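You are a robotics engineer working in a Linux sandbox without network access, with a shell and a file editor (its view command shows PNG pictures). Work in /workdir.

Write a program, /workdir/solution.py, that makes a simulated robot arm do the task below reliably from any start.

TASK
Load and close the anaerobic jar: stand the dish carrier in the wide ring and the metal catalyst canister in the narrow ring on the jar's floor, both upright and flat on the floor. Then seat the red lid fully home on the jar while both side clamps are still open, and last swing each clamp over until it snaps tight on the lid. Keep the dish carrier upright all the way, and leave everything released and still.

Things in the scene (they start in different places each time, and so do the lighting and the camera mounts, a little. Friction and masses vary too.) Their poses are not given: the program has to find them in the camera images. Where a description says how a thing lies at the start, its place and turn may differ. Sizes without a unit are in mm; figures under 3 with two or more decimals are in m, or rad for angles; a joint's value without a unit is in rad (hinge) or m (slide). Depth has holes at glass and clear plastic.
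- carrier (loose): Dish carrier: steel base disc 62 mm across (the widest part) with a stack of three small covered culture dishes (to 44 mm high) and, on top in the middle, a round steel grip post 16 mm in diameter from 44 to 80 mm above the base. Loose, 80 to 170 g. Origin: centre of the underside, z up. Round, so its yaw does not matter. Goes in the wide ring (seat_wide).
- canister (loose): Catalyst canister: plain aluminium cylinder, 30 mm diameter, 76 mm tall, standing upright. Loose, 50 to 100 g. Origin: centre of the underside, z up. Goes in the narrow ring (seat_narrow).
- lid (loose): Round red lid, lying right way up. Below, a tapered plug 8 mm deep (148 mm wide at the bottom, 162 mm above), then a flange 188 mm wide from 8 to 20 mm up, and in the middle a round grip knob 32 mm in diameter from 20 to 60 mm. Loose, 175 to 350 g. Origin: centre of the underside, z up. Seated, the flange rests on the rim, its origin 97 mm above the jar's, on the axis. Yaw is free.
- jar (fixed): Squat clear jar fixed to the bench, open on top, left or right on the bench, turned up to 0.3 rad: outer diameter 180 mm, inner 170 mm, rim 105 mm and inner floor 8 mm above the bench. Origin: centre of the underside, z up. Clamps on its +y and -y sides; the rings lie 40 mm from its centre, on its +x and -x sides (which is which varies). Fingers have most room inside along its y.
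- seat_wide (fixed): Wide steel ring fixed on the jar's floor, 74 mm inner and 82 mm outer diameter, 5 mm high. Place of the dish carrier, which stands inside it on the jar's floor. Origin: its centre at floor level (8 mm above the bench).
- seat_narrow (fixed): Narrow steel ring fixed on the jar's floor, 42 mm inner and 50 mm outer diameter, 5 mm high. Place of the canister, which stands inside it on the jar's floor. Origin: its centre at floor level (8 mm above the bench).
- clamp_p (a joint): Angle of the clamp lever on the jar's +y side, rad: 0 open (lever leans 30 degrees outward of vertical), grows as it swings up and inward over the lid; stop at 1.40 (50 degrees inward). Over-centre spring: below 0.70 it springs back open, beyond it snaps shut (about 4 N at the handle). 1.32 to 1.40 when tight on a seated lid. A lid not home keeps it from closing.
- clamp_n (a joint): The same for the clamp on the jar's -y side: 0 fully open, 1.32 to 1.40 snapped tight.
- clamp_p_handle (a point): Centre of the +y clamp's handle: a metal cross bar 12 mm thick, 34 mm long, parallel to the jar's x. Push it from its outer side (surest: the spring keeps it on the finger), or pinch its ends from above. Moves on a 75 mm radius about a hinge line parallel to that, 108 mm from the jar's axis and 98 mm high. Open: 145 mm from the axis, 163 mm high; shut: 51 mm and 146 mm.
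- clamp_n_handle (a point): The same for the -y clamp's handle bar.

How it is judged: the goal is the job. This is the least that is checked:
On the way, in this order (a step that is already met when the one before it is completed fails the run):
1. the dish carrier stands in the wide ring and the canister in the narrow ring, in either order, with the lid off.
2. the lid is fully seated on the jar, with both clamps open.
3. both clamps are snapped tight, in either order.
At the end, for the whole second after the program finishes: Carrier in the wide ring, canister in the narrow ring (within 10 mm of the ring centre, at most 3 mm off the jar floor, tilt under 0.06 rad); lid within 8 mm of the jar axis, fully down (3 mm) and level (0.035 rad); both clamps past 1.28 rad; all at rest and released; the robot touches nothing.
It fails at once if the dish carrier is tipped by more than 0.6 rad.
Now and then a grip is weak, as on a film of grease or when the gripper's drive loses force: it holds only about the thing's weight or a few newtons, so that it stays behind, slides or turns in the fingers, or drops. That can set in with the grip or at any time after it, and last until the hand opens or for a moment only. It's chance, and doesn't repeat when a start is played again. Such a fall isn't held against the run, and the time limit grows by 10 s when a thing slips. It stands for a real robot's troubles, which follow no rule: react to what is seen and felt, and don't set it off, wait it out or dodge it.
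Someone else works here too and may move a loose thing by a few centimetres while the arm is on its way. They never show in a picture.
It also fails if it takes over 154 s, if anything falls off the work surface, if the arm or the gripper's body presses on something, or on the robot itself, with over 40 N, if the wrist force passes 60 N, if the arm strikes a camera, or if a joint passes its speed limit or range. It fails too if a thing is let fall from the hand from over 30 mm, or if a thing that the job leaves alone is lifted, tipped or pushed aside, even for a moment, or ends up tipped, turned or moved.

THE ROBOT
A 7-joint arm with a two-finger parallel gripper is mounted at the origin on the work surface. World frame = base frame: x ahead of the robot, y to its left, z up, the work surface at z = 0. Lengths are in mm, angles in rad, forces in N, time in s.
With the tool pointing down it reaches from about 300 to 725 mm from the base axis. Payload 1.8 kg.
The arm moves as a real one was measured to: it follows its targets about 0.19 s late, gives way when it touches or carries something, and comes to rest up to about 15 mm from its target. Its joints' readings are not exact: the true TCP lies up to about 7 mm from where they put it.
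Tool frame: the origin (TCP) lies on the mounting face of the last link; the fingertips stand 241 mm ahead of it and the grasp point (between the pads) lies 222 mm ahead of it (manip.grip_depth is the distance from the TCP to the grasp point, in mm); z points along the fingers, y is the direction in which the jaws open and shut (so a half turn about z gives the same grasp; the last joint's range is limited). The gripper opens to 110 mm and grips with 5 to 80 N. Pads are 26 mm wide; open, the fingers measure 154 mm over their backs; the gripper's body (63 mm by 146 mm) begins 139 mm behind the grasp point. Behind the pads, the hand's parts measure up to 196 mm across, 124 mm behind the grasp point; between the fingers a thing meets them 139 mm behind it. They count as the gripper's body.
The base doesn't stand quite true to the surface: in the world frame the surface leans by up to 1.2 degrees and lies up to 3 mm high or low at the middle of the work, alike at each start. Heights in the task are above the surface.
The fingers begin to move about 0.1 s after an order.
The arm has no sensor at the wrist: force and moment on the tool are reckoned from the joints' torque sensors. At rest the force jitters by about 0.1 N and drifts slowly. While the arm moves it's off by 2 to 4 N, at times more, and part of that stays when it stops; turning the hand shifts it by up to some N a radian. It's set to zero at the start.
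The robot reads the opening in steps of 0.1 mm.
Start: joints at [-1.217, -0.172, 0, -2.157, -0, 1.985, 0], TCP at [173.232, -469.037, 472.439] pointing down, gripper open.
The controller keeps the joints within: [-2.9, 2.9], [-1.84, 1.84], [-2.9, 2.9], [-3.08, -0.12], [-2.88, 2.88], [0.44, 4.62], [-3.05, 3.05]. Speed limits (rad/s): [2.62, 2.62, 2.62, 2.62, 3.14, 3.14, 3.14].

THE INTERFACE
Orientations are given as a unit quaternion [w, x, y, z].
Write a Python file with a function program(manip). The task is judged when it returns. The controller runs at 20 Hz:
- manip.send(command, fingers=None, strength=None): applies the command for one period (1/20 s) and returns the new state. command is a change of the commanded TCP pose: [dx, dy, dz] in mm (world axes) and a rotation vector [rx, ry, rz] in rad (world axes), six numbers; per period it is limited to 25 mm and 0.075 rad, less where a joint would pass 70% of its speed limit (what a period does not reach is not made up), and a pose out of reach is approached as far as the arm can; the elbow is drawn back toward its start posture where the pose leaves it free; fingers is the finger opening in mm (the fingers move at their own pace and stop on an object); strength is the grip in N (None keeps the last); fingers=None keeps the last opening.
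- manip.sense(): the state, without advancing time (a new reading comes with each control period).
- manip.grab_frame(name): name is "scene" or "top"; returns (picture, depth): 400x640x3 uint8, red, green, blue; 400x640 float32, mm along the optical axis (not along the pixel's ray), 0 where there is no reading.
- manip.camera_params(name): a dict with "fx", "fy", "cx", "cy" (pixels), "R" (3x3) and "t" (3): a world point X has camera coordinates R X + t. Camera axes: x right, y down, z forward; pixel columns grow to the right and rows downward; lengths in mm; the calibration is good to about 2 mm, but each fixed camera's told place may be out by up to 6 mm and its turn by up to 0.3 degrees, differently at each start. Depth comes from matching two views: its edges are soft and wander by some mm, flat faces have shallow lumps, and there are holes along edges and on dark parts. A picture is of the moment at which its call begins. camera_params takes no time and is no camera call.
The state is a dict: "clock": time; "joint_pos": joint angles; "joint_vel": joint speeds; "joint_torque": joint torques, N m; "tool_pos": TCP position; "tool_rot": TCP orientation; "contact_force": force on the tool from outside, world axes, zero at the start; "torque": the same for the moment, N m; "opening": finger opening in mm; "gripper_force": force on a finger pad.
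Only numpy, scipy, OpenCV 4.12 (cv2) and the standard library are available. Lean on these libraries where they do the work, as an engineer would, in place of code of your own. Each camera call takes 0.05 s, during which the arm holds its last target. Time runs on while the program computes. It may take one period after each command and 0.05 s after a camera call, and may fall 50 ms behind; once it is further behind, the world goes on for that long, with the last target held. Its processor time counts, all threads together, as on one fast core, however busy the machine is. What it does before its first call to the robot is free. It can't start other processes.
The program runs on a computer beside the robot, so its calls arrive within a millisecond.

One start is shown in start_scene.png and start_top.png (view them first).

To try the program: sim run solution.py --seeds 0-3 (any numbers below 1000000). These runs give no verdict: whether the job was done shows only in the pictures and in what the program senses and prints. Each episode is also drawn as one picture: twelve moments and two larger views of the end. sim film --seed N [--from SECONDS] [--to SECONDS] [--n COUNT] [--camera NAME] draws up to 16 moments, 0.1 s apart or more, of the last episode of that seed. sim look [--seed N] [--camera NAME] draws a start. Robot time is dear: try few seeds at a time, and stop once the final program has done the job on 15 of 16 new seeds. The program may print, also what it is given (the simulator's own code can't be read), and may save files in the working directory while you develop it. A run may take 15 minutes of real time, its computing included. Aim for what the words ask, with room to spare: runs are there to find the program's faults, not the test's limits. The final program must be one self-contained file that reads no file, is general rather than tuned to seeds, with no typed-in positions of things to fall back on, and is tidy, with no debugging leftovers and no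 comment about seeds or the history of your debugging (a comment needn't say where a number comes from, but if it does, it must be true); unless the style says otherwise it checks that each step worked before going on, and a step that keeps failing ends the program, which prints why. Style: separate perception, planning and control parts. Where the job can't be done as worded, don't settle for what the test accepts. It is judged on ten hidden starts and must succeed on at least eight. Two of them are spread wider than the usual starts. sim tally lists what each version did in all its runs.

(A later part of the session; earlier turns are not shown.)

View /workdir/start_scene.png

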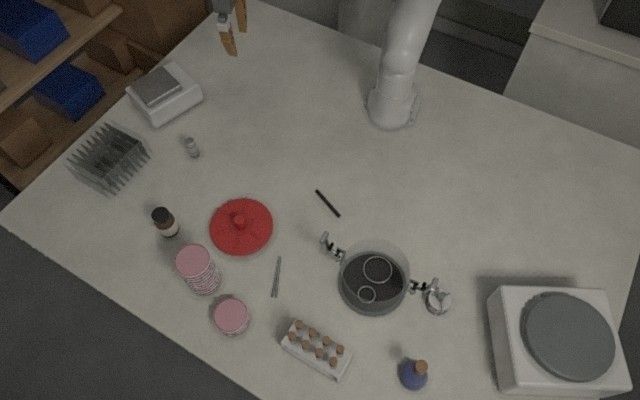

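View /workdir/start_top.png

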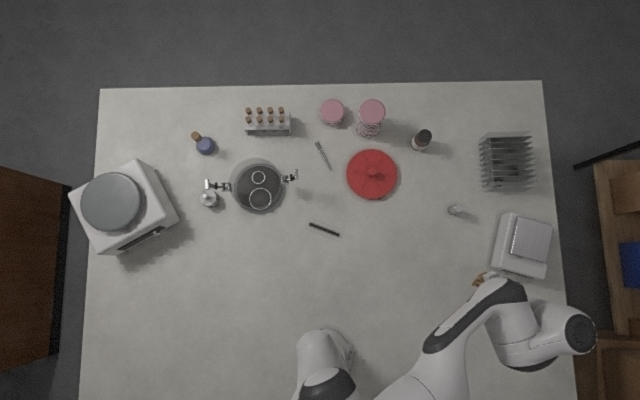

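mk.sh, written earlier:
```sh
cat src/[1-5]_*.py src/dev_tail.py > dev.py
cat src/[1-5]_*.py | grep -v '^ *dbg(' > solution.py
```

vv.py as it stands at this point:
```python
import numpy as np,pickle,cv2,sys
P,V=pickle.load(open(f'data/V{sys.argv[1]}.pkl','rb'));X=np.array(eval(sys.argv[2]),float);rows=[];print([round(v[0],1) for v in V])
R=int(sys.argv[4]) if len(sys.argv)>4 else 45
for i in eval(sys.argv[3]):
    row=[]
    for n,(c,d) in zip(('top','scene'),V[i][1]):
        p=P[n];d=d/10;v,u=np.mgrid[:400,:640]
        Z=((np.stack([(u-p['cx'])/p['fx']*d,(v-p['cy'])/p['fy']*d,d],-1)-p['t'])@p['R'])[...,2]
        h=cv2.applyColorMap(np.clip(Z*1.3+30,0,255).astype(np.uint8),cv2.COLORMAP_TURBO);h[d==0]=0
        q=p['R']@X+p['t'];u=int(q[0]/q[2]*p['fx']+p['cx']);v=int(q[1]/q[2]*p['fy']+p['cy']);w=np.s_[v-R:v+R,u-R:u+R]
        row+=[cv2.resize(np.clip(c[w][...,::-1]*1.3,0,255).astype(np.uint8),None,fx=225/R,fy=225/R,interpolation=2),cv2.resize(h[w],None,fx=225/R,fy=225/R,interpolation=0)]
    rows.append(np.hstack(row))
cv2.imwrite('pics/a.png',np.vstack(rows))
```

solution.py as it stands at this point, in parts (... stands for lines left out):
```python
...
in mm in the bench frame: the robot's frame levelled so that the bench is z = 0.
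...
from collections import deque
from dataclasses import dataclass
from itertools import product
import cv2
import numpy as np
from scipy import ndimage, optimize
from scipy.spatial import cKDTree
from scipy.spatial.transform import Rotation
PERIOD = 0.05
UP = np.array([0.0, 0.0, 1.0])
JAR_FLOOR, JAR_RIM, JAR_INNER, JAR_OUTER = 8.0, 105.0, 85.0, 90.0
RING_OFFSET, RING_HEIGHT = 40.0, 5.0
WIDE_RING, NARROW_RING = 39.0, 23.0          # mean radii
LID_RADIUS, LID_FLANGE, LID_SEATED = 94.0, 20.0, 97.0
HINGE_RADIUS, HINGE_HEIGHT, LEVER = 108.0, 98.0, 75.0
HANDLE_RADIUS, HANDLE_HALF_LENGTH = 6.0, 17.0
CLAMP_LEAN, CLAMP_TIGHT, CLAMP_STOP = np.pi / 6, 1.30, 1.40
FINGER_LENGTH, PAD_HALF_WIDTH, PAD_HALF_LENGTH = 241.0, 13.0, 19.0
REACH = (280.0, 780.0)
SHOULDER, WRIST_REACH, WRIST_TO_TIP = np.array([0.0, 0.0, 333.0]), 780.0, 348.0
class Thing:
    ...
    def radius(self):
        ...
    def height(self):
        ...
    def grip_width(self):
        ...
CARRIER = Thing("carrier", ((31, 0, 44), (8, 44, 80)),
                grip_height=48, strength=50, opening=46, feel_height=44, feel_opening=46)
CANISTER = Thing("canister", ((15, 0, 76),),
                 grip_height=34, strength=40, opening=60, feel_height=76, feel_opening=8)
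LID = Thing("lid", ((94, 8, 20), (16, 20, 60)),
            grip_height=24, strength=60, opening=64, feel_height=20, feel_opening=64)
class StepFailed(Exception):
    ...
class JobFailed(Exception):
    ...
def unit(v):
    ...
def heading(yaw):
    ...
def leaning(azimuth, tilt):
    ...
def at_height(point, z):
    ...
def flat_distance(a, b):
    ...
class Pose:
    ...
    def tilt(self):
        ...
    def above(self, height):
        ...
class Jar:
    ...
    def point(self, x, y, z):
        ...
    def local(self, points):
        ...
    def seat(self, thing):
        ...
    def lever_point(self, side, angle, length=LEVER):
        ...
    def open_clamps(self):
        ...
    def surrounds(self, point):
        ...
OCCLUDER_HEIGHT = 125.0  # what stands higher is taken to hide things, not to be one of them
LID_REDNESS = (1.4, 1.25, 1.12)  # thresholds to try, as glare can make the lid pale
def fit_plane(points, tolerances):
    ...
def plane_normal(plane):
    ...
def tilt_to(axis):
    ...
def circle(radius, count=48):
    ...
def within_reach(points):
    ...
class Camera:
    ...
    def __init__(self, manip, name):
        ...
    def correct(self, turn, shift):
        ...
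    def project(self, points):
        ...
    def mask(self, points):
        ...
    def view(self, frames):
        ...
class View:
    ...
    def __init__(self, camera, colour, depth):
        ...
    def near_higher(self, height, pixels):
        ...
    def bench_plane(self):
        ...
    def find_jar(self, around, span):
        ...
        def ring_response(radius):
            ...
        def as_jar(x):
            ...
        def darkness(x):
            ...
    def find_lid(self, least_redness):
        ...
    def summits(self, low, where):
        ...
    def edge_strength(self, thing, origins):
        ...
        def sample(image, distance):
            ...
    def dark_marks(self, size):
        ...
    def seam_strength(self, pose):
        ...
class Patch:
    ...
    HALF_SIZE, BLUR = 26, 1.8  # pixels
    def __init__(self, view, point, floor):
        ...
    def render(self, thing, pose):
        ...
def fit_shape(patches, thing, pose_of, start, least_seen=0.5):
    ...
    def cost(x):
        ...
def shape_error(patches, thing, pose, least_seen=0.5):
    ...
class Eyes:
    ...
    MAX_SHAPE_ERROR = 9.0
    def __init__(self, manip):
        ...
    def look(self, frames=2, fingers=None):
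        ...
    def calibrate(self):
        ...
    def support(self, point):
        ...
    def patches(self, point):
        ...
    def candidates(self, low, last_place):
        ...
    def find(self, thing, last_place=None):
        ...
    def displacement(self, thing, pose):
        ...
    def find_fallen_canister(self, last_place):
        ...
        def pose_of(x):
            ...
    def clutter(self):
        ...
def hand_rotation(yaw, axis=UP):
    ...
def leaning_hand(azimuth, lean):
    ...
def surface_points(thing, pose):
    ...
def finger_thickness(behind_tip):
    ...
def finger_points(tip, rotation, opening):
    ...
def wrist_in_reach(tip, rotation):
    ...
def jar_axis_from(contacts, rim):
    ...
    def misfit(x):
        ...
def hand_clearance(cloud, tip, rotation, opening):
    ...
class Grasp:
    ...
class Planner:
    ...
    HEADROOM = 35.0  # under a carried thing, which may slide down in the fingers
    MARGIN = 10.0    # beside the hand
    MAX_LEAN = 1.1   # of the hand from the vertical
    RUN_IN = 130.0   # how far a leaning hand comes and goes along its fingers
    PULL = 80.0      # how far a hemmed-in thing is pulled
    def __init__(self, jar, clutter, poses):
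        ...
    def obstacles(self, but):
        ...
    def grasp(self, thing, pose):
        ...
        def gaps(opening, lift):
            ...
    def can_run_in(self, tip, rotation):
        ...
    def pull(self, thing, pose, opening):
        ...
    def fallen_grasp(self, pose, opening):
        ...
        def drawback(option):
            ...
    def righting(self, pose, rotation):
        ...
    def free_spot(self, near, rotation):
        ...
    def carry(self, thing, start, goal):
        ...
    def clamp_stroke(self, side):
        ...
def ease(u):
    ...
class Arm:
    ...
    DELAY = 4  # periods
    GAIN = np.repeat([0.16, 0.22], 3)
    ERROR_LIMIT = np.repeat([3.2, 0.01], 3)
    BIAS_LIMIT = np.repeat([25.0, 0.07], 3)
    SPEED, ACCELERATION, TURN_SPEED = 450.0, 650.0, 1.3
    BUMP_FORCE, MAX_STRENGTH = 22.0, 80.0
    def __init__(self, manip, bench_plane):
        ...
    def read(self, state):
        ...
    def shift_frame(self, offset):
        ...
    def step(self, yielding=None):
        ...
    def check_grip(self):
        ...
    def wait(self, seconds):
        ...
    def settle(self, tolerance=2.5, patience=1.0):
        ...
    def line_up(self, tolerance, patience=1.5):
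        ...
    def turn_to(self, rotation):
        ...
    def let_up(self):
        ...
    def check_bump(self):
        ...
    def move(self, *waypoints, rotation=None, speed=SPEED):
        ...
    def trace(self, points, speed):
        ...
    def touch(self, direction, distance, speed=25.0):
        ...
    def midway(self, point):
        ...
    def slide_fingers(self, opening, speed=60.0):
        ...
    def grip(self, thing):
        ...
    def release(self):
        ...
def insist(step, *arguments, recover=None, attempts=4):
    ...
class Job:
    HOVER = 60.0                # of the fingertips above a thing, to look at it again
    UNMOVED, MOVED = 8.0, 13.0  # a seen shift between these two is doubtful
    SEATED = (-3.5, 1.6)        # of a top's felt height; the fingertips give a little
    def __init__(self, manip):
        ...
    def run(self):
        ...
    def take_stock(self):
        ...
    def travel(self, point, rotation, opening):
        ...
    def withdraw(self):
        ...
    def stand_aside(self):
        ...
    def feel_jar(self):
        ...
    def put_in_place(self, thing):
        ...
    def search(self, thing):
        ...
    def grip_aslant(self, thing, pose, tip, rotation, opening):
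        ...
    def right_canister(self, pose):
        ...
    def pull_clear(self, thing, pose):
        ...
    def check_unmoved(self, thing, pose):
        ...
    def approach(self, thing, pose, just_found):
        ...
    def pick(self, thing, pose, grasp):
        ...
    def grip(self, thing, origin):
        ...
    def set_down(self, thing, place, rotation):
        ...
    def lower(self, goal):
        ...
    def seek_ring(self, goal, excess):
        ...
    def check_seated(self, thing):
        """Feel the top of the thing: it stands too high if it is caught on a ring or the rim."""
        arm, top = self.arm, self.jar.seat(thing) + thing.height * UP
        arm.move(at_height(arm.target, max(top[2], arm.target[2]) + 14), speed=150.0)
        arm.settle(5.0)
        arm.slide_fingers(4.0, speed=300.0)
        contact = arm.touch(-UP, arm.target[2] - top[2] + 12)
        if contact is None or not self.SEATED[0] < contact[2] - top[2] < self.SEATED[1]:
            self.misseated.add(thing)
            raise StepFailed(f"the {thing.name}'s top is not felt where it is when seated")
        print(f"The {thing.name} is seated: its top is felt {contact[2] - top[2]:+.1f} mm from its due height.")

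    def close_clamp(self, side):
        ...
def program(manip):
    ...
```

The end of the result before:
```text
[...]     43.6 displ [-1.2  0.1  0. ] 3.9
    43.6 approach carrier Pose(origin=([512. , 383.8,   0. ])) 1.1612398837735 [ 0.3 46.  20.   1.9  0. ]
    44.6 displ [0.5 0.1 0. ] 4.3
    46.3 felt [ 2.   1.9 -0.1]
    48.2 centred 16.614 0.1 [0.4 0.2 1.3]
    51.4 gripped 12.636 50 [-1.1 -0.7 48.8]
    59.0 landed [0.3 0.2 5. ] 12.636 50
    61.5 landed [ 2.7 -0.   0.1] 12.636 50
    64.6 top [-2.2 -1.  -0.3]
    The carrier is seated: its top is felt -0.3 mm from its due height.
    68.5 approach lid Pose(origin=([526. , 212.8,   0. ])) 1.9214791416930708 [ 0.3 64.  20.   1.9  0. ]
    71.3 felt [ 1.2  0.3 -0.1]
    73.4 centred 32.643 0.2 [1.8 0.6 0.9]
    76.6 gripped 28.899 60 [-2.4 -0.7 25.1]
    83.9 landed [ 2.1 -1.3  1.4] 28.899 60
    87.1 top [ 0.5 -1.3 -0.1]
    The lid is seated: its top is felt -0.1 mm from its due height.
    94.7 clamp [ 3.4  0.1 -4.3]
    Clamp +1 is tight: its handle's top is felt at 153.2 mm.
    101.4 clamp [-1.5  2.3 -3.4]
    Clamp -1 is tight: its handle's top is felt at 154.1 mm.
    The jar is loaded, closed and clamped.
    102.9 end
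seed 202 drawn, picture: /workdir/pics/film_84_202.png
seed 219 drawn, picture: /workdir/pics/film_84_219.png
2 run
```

```bash
cd /workdir; echo "{}" > inj.txt; sh mk.sh; grep -n -i "dbg\|seed\|open(" solution.py; awk 'length>120{print FNR}' solution.py; md5sum solution.py; for s in 300-303 304-307; do sim run solution.py --seeds $s | grep -v "drawn" | sed 's/ from its due height.//; s/forces smoothed.*limit//'; done
```

```text
458b25be05fadadc7a2f68809608f25e  solution.py
seed 300: ran (100.8 s, 0.45 s of it while the program computed)
  peaks (): {'wrist_N': 10.13, 'joint_speed': 0.55}; upsets: ['carrier was moved 15 mm at 39.9 s']
  printed:
    The canister is seated: its top is felt +0.3 mm
    The carrier is seated: its top is felt +0.2 mm
    The lid is seated: its top is felt +0.1 mm
    Clamp +1 is tight: its handle's top is felt at 154.1 mm.
    Clamp -1 is tight: its handle's top is felt at 153.8 mm.
    The jar is loaded, closed and clamped.
seed 301: ran (100.0 s, 0.45 s of it while the program computed)
  peaks (): {'wrist_N': 9.31, 'joint_speed': 0.59}; upsets: ['carrier was moved 23 mm at 39.5 s']
  printed:
    The canister is seated: its top is felt +0.5 mm
    The carrier is seated: its top is felt -0.1 mm
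    The lid is seated: its top is felt +0.1 mm
    Clamp +1 is tight: its handle's top is felt at 154.4 mm.
    Clamp -1 is tight: its handle's top is felt at 153.7 mm.
    The jar is loaded, closed and clamped.
seed 302: ran (101.16 s, 0.46 s of it while the program computed)
  peaks (): {'wrist_N': 10.06, 'joint_speed': 0.57}; upsets: ['carrier was moved 35 mm at 39.5 s']
  printed:
    The canister is seated: its top is felt +0.5 mm
    The carrier is seated: its top is felt -0.0 mm
    The lid is seated: its top is felt +0.2 mm
    Clamp +1 is tight: its handle's top is felt at 154.6 mm.
    Clamp -1 is tight: its handle's top is felt at 153.8 mm.
    The jar is loaded, closed and clamped.
seed 303: ran (115.05 s, 0.4 s of it while the program computed)
  peaks (): {'wrist_N': 8.48, 'joint_speed': 0.58}
  printed:
    put_in_place, attempt 1: the grip on the canister went weak
    The canister is seated: its top is felt +0.0 mm
    The carrier is seated: its top is felt -0.6 mm
    The lid is seated: its top is felt -0.3 mm
    Clamp +1 is tight: its handle's top is felt at 152.9 mm.
    Clamp -1 is tight: its handle's top is felt at 152.1 mm.
    The jar is loaded, closed and clamped.
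4 run
seed 304: ran (101.14 s, 0.39 s of it while the program computed)
  peaks (): {'wrist_N': 9.75, 'joint_speed': 0.62}
  printed:
    The canister is seated: its top is felt +0.6 mm
    The carrier is seated: its top is felt +0.1 mm
    The lid is seated: its top is felt +0.2 mm
    Clamp +1 is tight: its handle's top is felt at 153.7 mm.
    Clamp -1 is tight: its handle's top is felt at 153.2 mm.
    The jar is loaded, closed and clamped.
seed 305: ran (106.12 s, 0.47 s of it while the program computed)
  peaks (): {'wrist_N': 8.71, 'joint_speed': 0.51}; upsets: ['carrier was moved 32 mm at 44.1 s']
  printed:
    The canister is seated: its top is felt +0.3 mm
    The carrier is seated: its top is felt -0.2 mm
    The lid is seated: its top is felt -0.1 mm
    Clamp +1 is tight: its handle's top is felt at 153.2 mm.
    Clamp -1 is tight: its handle's top is felt at 154.1 mm.
    The jar is loaded, closed and clamped.
seed 306: ran (117.76 s, 0.36 s of it while the program computed)
  peaks (): {'wrist_N': 10.59, 'joint_speed': 0.55}; upsets: ['carrier was moved 31 mm at 1.5 s']
  printed:
    The canister is seated: its top is felt +0.2 mm
    The carrier is seated: its top is felt -0.0 mm
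    put_in_place, attempt 1: the grip on the lid went weak
    The lid is seated: its top is felt -0.6 mm
    Clamp +1 is tight: its handle's top is felt at 151.6 mm.
    Clamp -1 is tight: its handle's top is felt at 153.1 mm.
    The jar is loaded, closed and clamped.
seed 307: ran (99.57 s, 0.37 s of it while the program computed)
  peaks (): {'wrist_N': 8.59, 'joint_speed': 0.55}
  printed:
    The canister is seated: its top is felt +0.2 mm
    The carrier is seated: its top is felt -0.2 mm
    The lid is seated: its top is felt -0.6 mm
    Clamp +1 is tight: its handle's top is felt at 152.2 mm.
    Clamp -1 is tight: its handle's top is felt at 152.3 mm.
    The jar is loaded, closed and clamped.
4 run
```

```bash
cd /workdir; for s in 308-311 312-315; do sim run solution.py --seeds $s | grep -v "drawn" | sed 's/ from its due height.//; s/forces smoothed.*limit//'; done; sim tally; python3 - <<'E'
import cv2,glob,numpy as np
I=[cv2.resize(cv2.imread(glob.glob(f'pics/film_*_{s}.png')[0])[675:,600:],(480,360),interpolation=3) for s in range(300,316)]
cv2.imwrite('pics/a.png',np.vstack([np.hstack(I[i:i+4]) for i in range(0,16,4)]))
E
```

View /workdir/pics/a.png

```text
seed 308: ran (116.6 s, 0.45 s of it while the program computed)
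  peaks (): {'wrist_N': 9.79, 'joint_speed': 0.56}; upsets: ['carrier was moved 21 mm at 40.2 s']
  printed:
    The canister is seated: its top is felt +0.2 mm
    The carrier is seated: its top is felt +0.2 mm
    put_in_place, attempt 1: the grip on the lid went weak
    The lid is seated: its top is felt -0.5 mm
    Clamp +1 is tight: its handle's top is felt at 151.8 mm.
    Clamp -1 is tight: its handle's top is felt at 152.5 mm.
    The jar is loaded, closed and clamped.
seed 309: ran (99.73 s, 0.38 s of it while the program computed)
  peaks (): {'wrist_N': 10.68, 'joint_speed': 0.61}
  printed:
    The canister is seated: its top is felt +0.3 mm
    The carrier is seated: its top is felt +0.1 mm
    The lid is seated: its top is felt +0.0 mm
    Clamp +1 is tight: its handle's top is felt at 154.0 mm.
    Clamp -1 is tight: its handle's top is felt at 153.9 mm.
    The jar is loaded, closed and clamped.
seed 310: ran (103.31 s, 0.41 s of it while the program computed)
  peaks (): {'wrist_N': 10.74, 'joint_speed': 0.61}
  printed:
    The canister is seated: its top is felt -0.0 mm
    The carrier is seated: its top is felt -0.7 mm
    The lid is seated: its top is felt -0.5 mm
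    Clamp +1 is tight: its handle's top is felt at 153.0 mm.
    Clamp -1 is tight: its handle's top is felt at 151.4 mm.
    The jar is loaded, closed and clamped.
seed 311: ran (108.79 s, 0.39 s of it while the program computed)
  peaks (): {'wrist_N': 10.66, 'joint_speed': 0.56}
  printed:
    put_in_place, attempt 1: the grip on the canister went weak
    The canister is seated: its top is felt -0.2 mm
    The carrier is seated: its top is felt -0.8 mm
    The lid is seated: its top is felt -0.6 mm
    Clamp +1 is tight: its handle's top is felt at 152.4 mm.
    Clamp -1 is tight: its handle's top is felt at 152.7 mm.
    The jar is loaded, closed and clamped.
4 run
seed 312: ran (106.26 s, 0.46 s of it while the program computed)
  peaks (): {'wrist_N': 9.2, 'joint_speed': 0.6}; upsets: ['carrier was moved 31 mm at 43.3 s']
  printed:
    The canister is seated: its top is felt +0.8 mm
    The carrier is seated: its top is felt +0.1 mm
    The lid is seated: its top is felt +0.2 mm
    Clamp +1 is tight: its handle's top is felt at 154.2 mm.
    Clamp -1 is tight: its handle's top is felt at 153.0 mm.
    The jar is loaded, closed and clamped.
seed 313: ran (102.32 s, 0.37 s of it while the program computed)
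  peaks (): {'wrist_N': 10.79, 'joint_speed': 0.61}; upsets: ['carrier was moved 16 mm at 2.0 s']
  printed:
    The canister is seated: its top is felt +0.4 mm
    The carrier is seated: its top is felt +0.1 mm
    The lid is seated: its top is felt +0.1 mm
    Clamp +1 is tight: its handle's top is felt at 154.1 mm.
    Clamp -1 is tight: its handle's top is felt at 153.3 mm.
    The jar is loaded, closed and clamped.
seed 314: ran (105.37 s, 0.38 s of it while the program computed)
  peaks (): {'wrist_N': 10.46, 'joint_speed': 0.51}; upsets: ['carrier was moved 18 mm at 2.1 s']
  printed:
    The canister is seated: its top is felt +0.0 mm
    The carrier is seated: its top is felt +0.0 mm
    The lid is seated: its top is felt -0.2 mm
    Clamp +1 is tight: its handle's top is felt at 153.3 mm.
    Clamp -1 is tight: its handle's top is felt at 153.9 mm.
    The jar is loaded, closed and clamped.
seed 315: ran (97.73 s, 0.38 s of it while the program computed)
  peaks (): {'wrist_N': 10.26, 'joint_speed': 0.58}
  printed:
    The canister is seated: its top is felt +0.4 mm
    The carrier is seated: its top is felt -0.0 mm
    The lid is seated: its top is felt -0.0 mm
    Clamp +1 is tight: its handle's top is felt at 153.9 mm.
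    Clamp -1 is tight: its handle's top is felt at 153.1 mm.
    The jar is loaded, closed and clamped.
4 run
versions 1-3: 9 runs
version 4, dev.py: 2 runs, on seeds 0-1; peak wrist force 8 N, highest fall 0 mm, largest shift of a thing to be left alone 0 mm
version 5, g.py: 1 runs, on seeds 1; peak wrist force 2 N, highest fall 0 mm, largest shift of a thing to be left alone 0 mm
version 6, dev.py: 4 runs, on seeds 2-5; peak wrist force 9 N, highest fall 0 mm, largest shift of a thing to be left alone 0 mm
version 7, dev.py: 5 runs, on seeds 5-9; peak wrist force 20 N, highest fall 0 mm, largest shift of a thing to be left alone 0 mm
version 8, dev.py: 4 runs, on seeds 8-11; peak wrist force 0 N, highest fall 0 mm, largest shift of a thing to be left alone 0 mm
version 9, dev.py: 4 runs, on seeds 8-11; peak wrist force 10 N, highest fall 0 mm, largest shift of a thing to be left alone 0 mm
version 10, dev.py: 3 runs, on seeds 0-1,4; peak wrist force 9 N, highest fall 140 mm, largest shift of a thing to be left alone 48 mm
version 11, dev.py: 2 runs, on seeds 0,4; peak wrist force 14 N, highest fall 150 mm, largest shift of a thing to be left alone 133 mm
version 12, solution.py: 8 runs, on seeds 100-107; peak wrist force 11 N, highest fall 0 mm, largest shift of a thing to be left alone 0 mm
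version 13, look.py: 40 runs, on seeds 200-239; peak wrist force 0 N, highest fall 0 mm, largest shift of a thing to be left alone 0 mm
version 14, dev.py: 2 runs, on seeds 202,219; peak wrist force 11 N, highest fall 0 mm, largest shift of a thing to be left alone 0 mm
version 15, solution.py as it stands: 16 runs, on seeds 300-315; peak wrist force 11 N, highest fall 0 mm, largest shift of a thing to be left alone 0 mm
```

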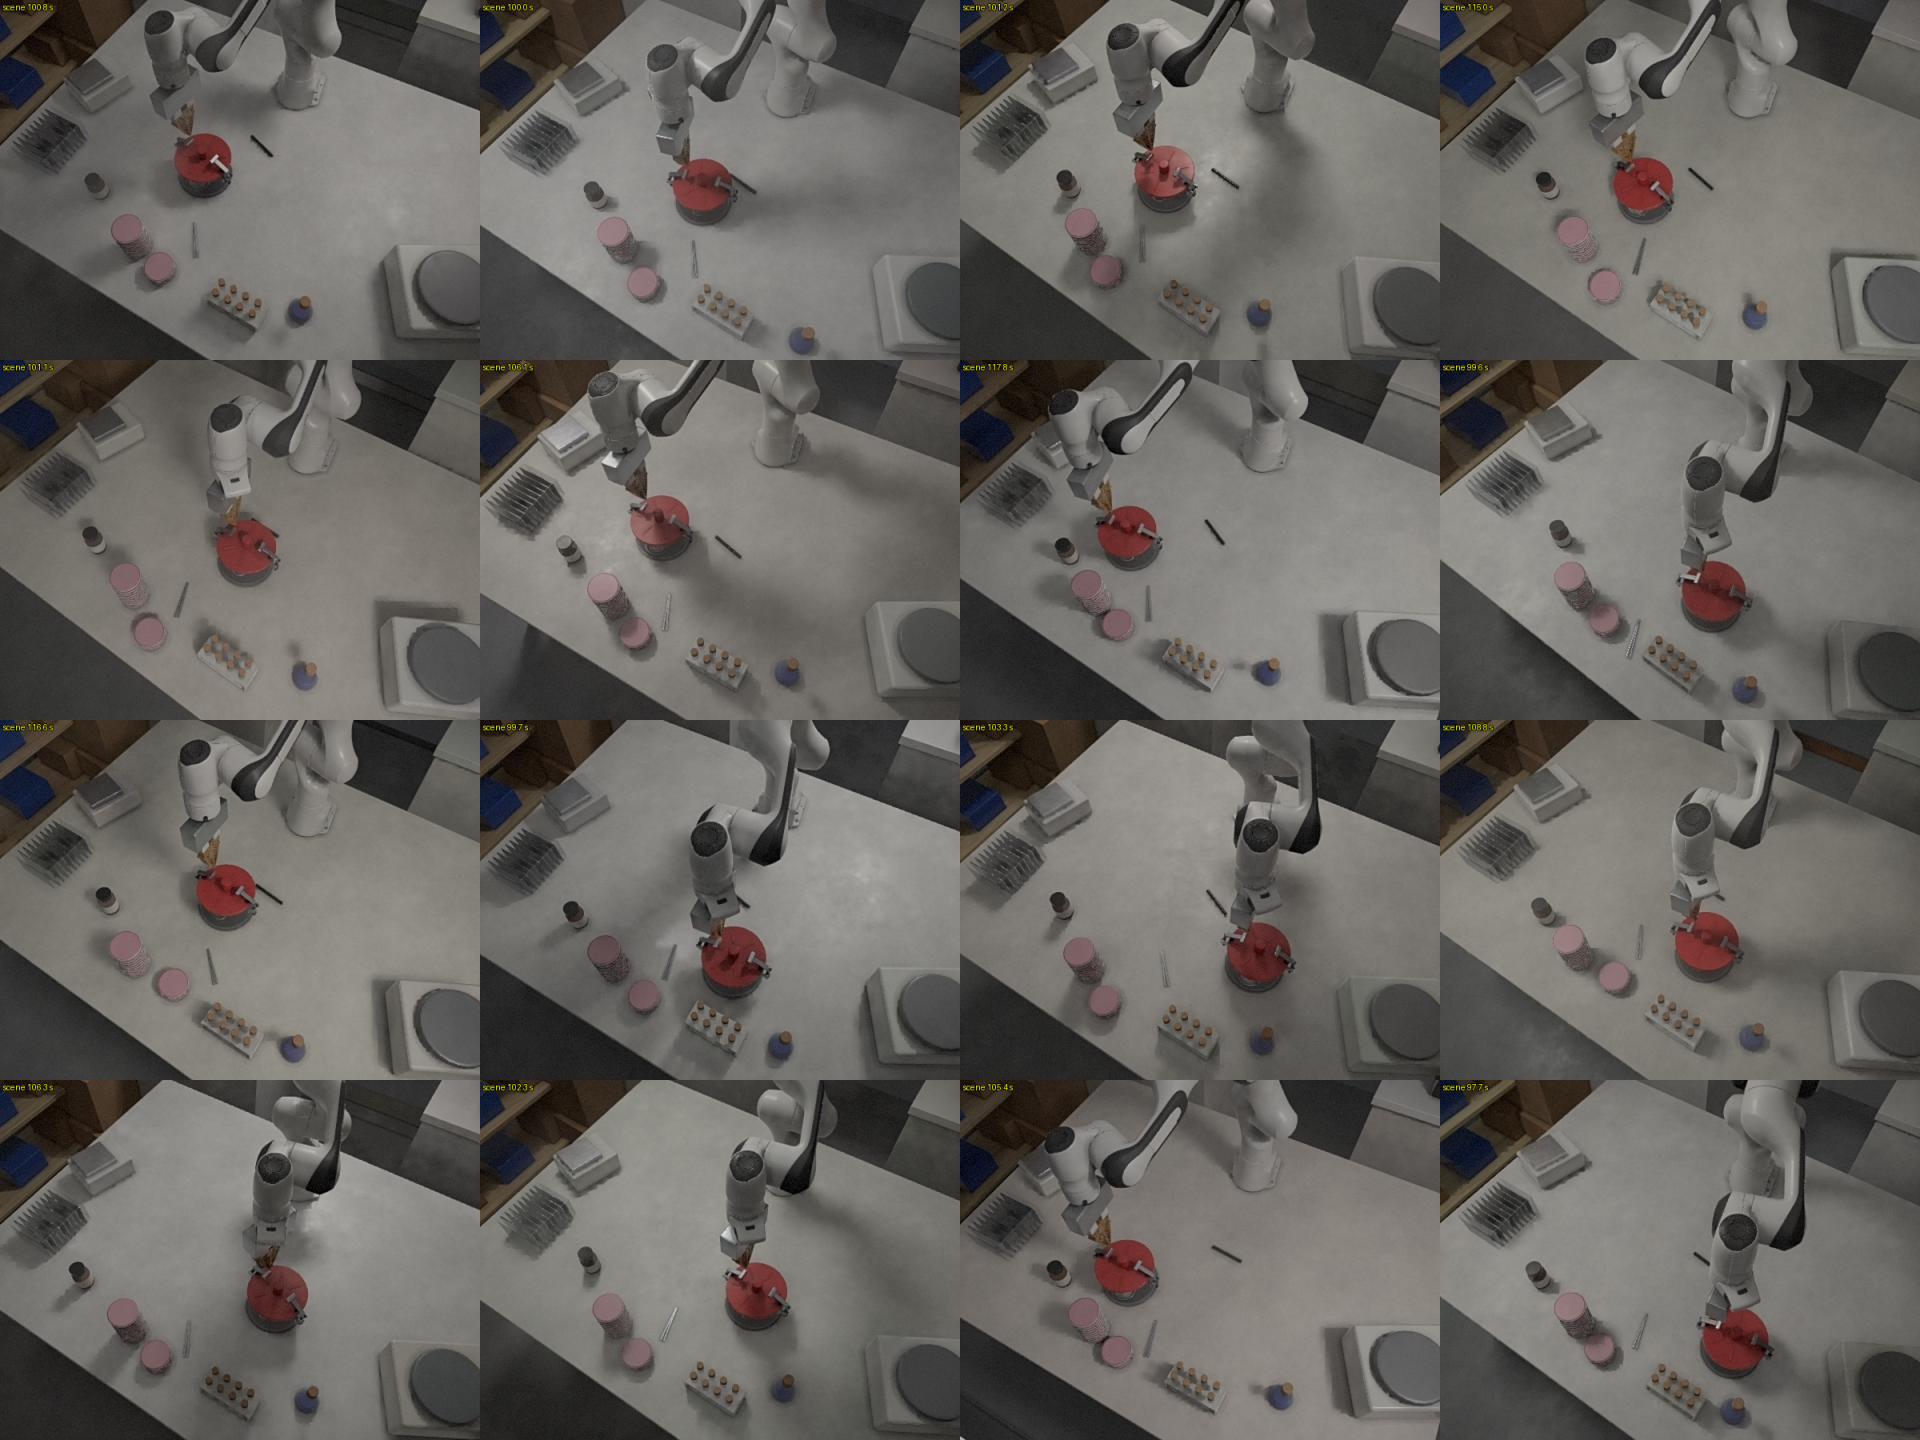

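```bash
cd /workdir; mkdir -p dev; for f in *.py; do [ $f != solution.py ] && mv $f dev/; done; mv src data mk.sh inj.txt dev/; rm -rf __pycache__; md5sum solution.py; ls
```

```text
458b25be05fadadc7a2f68809608f25e  solution.py
dev
pics
solution.py
start_scene.png
start_top.png
```

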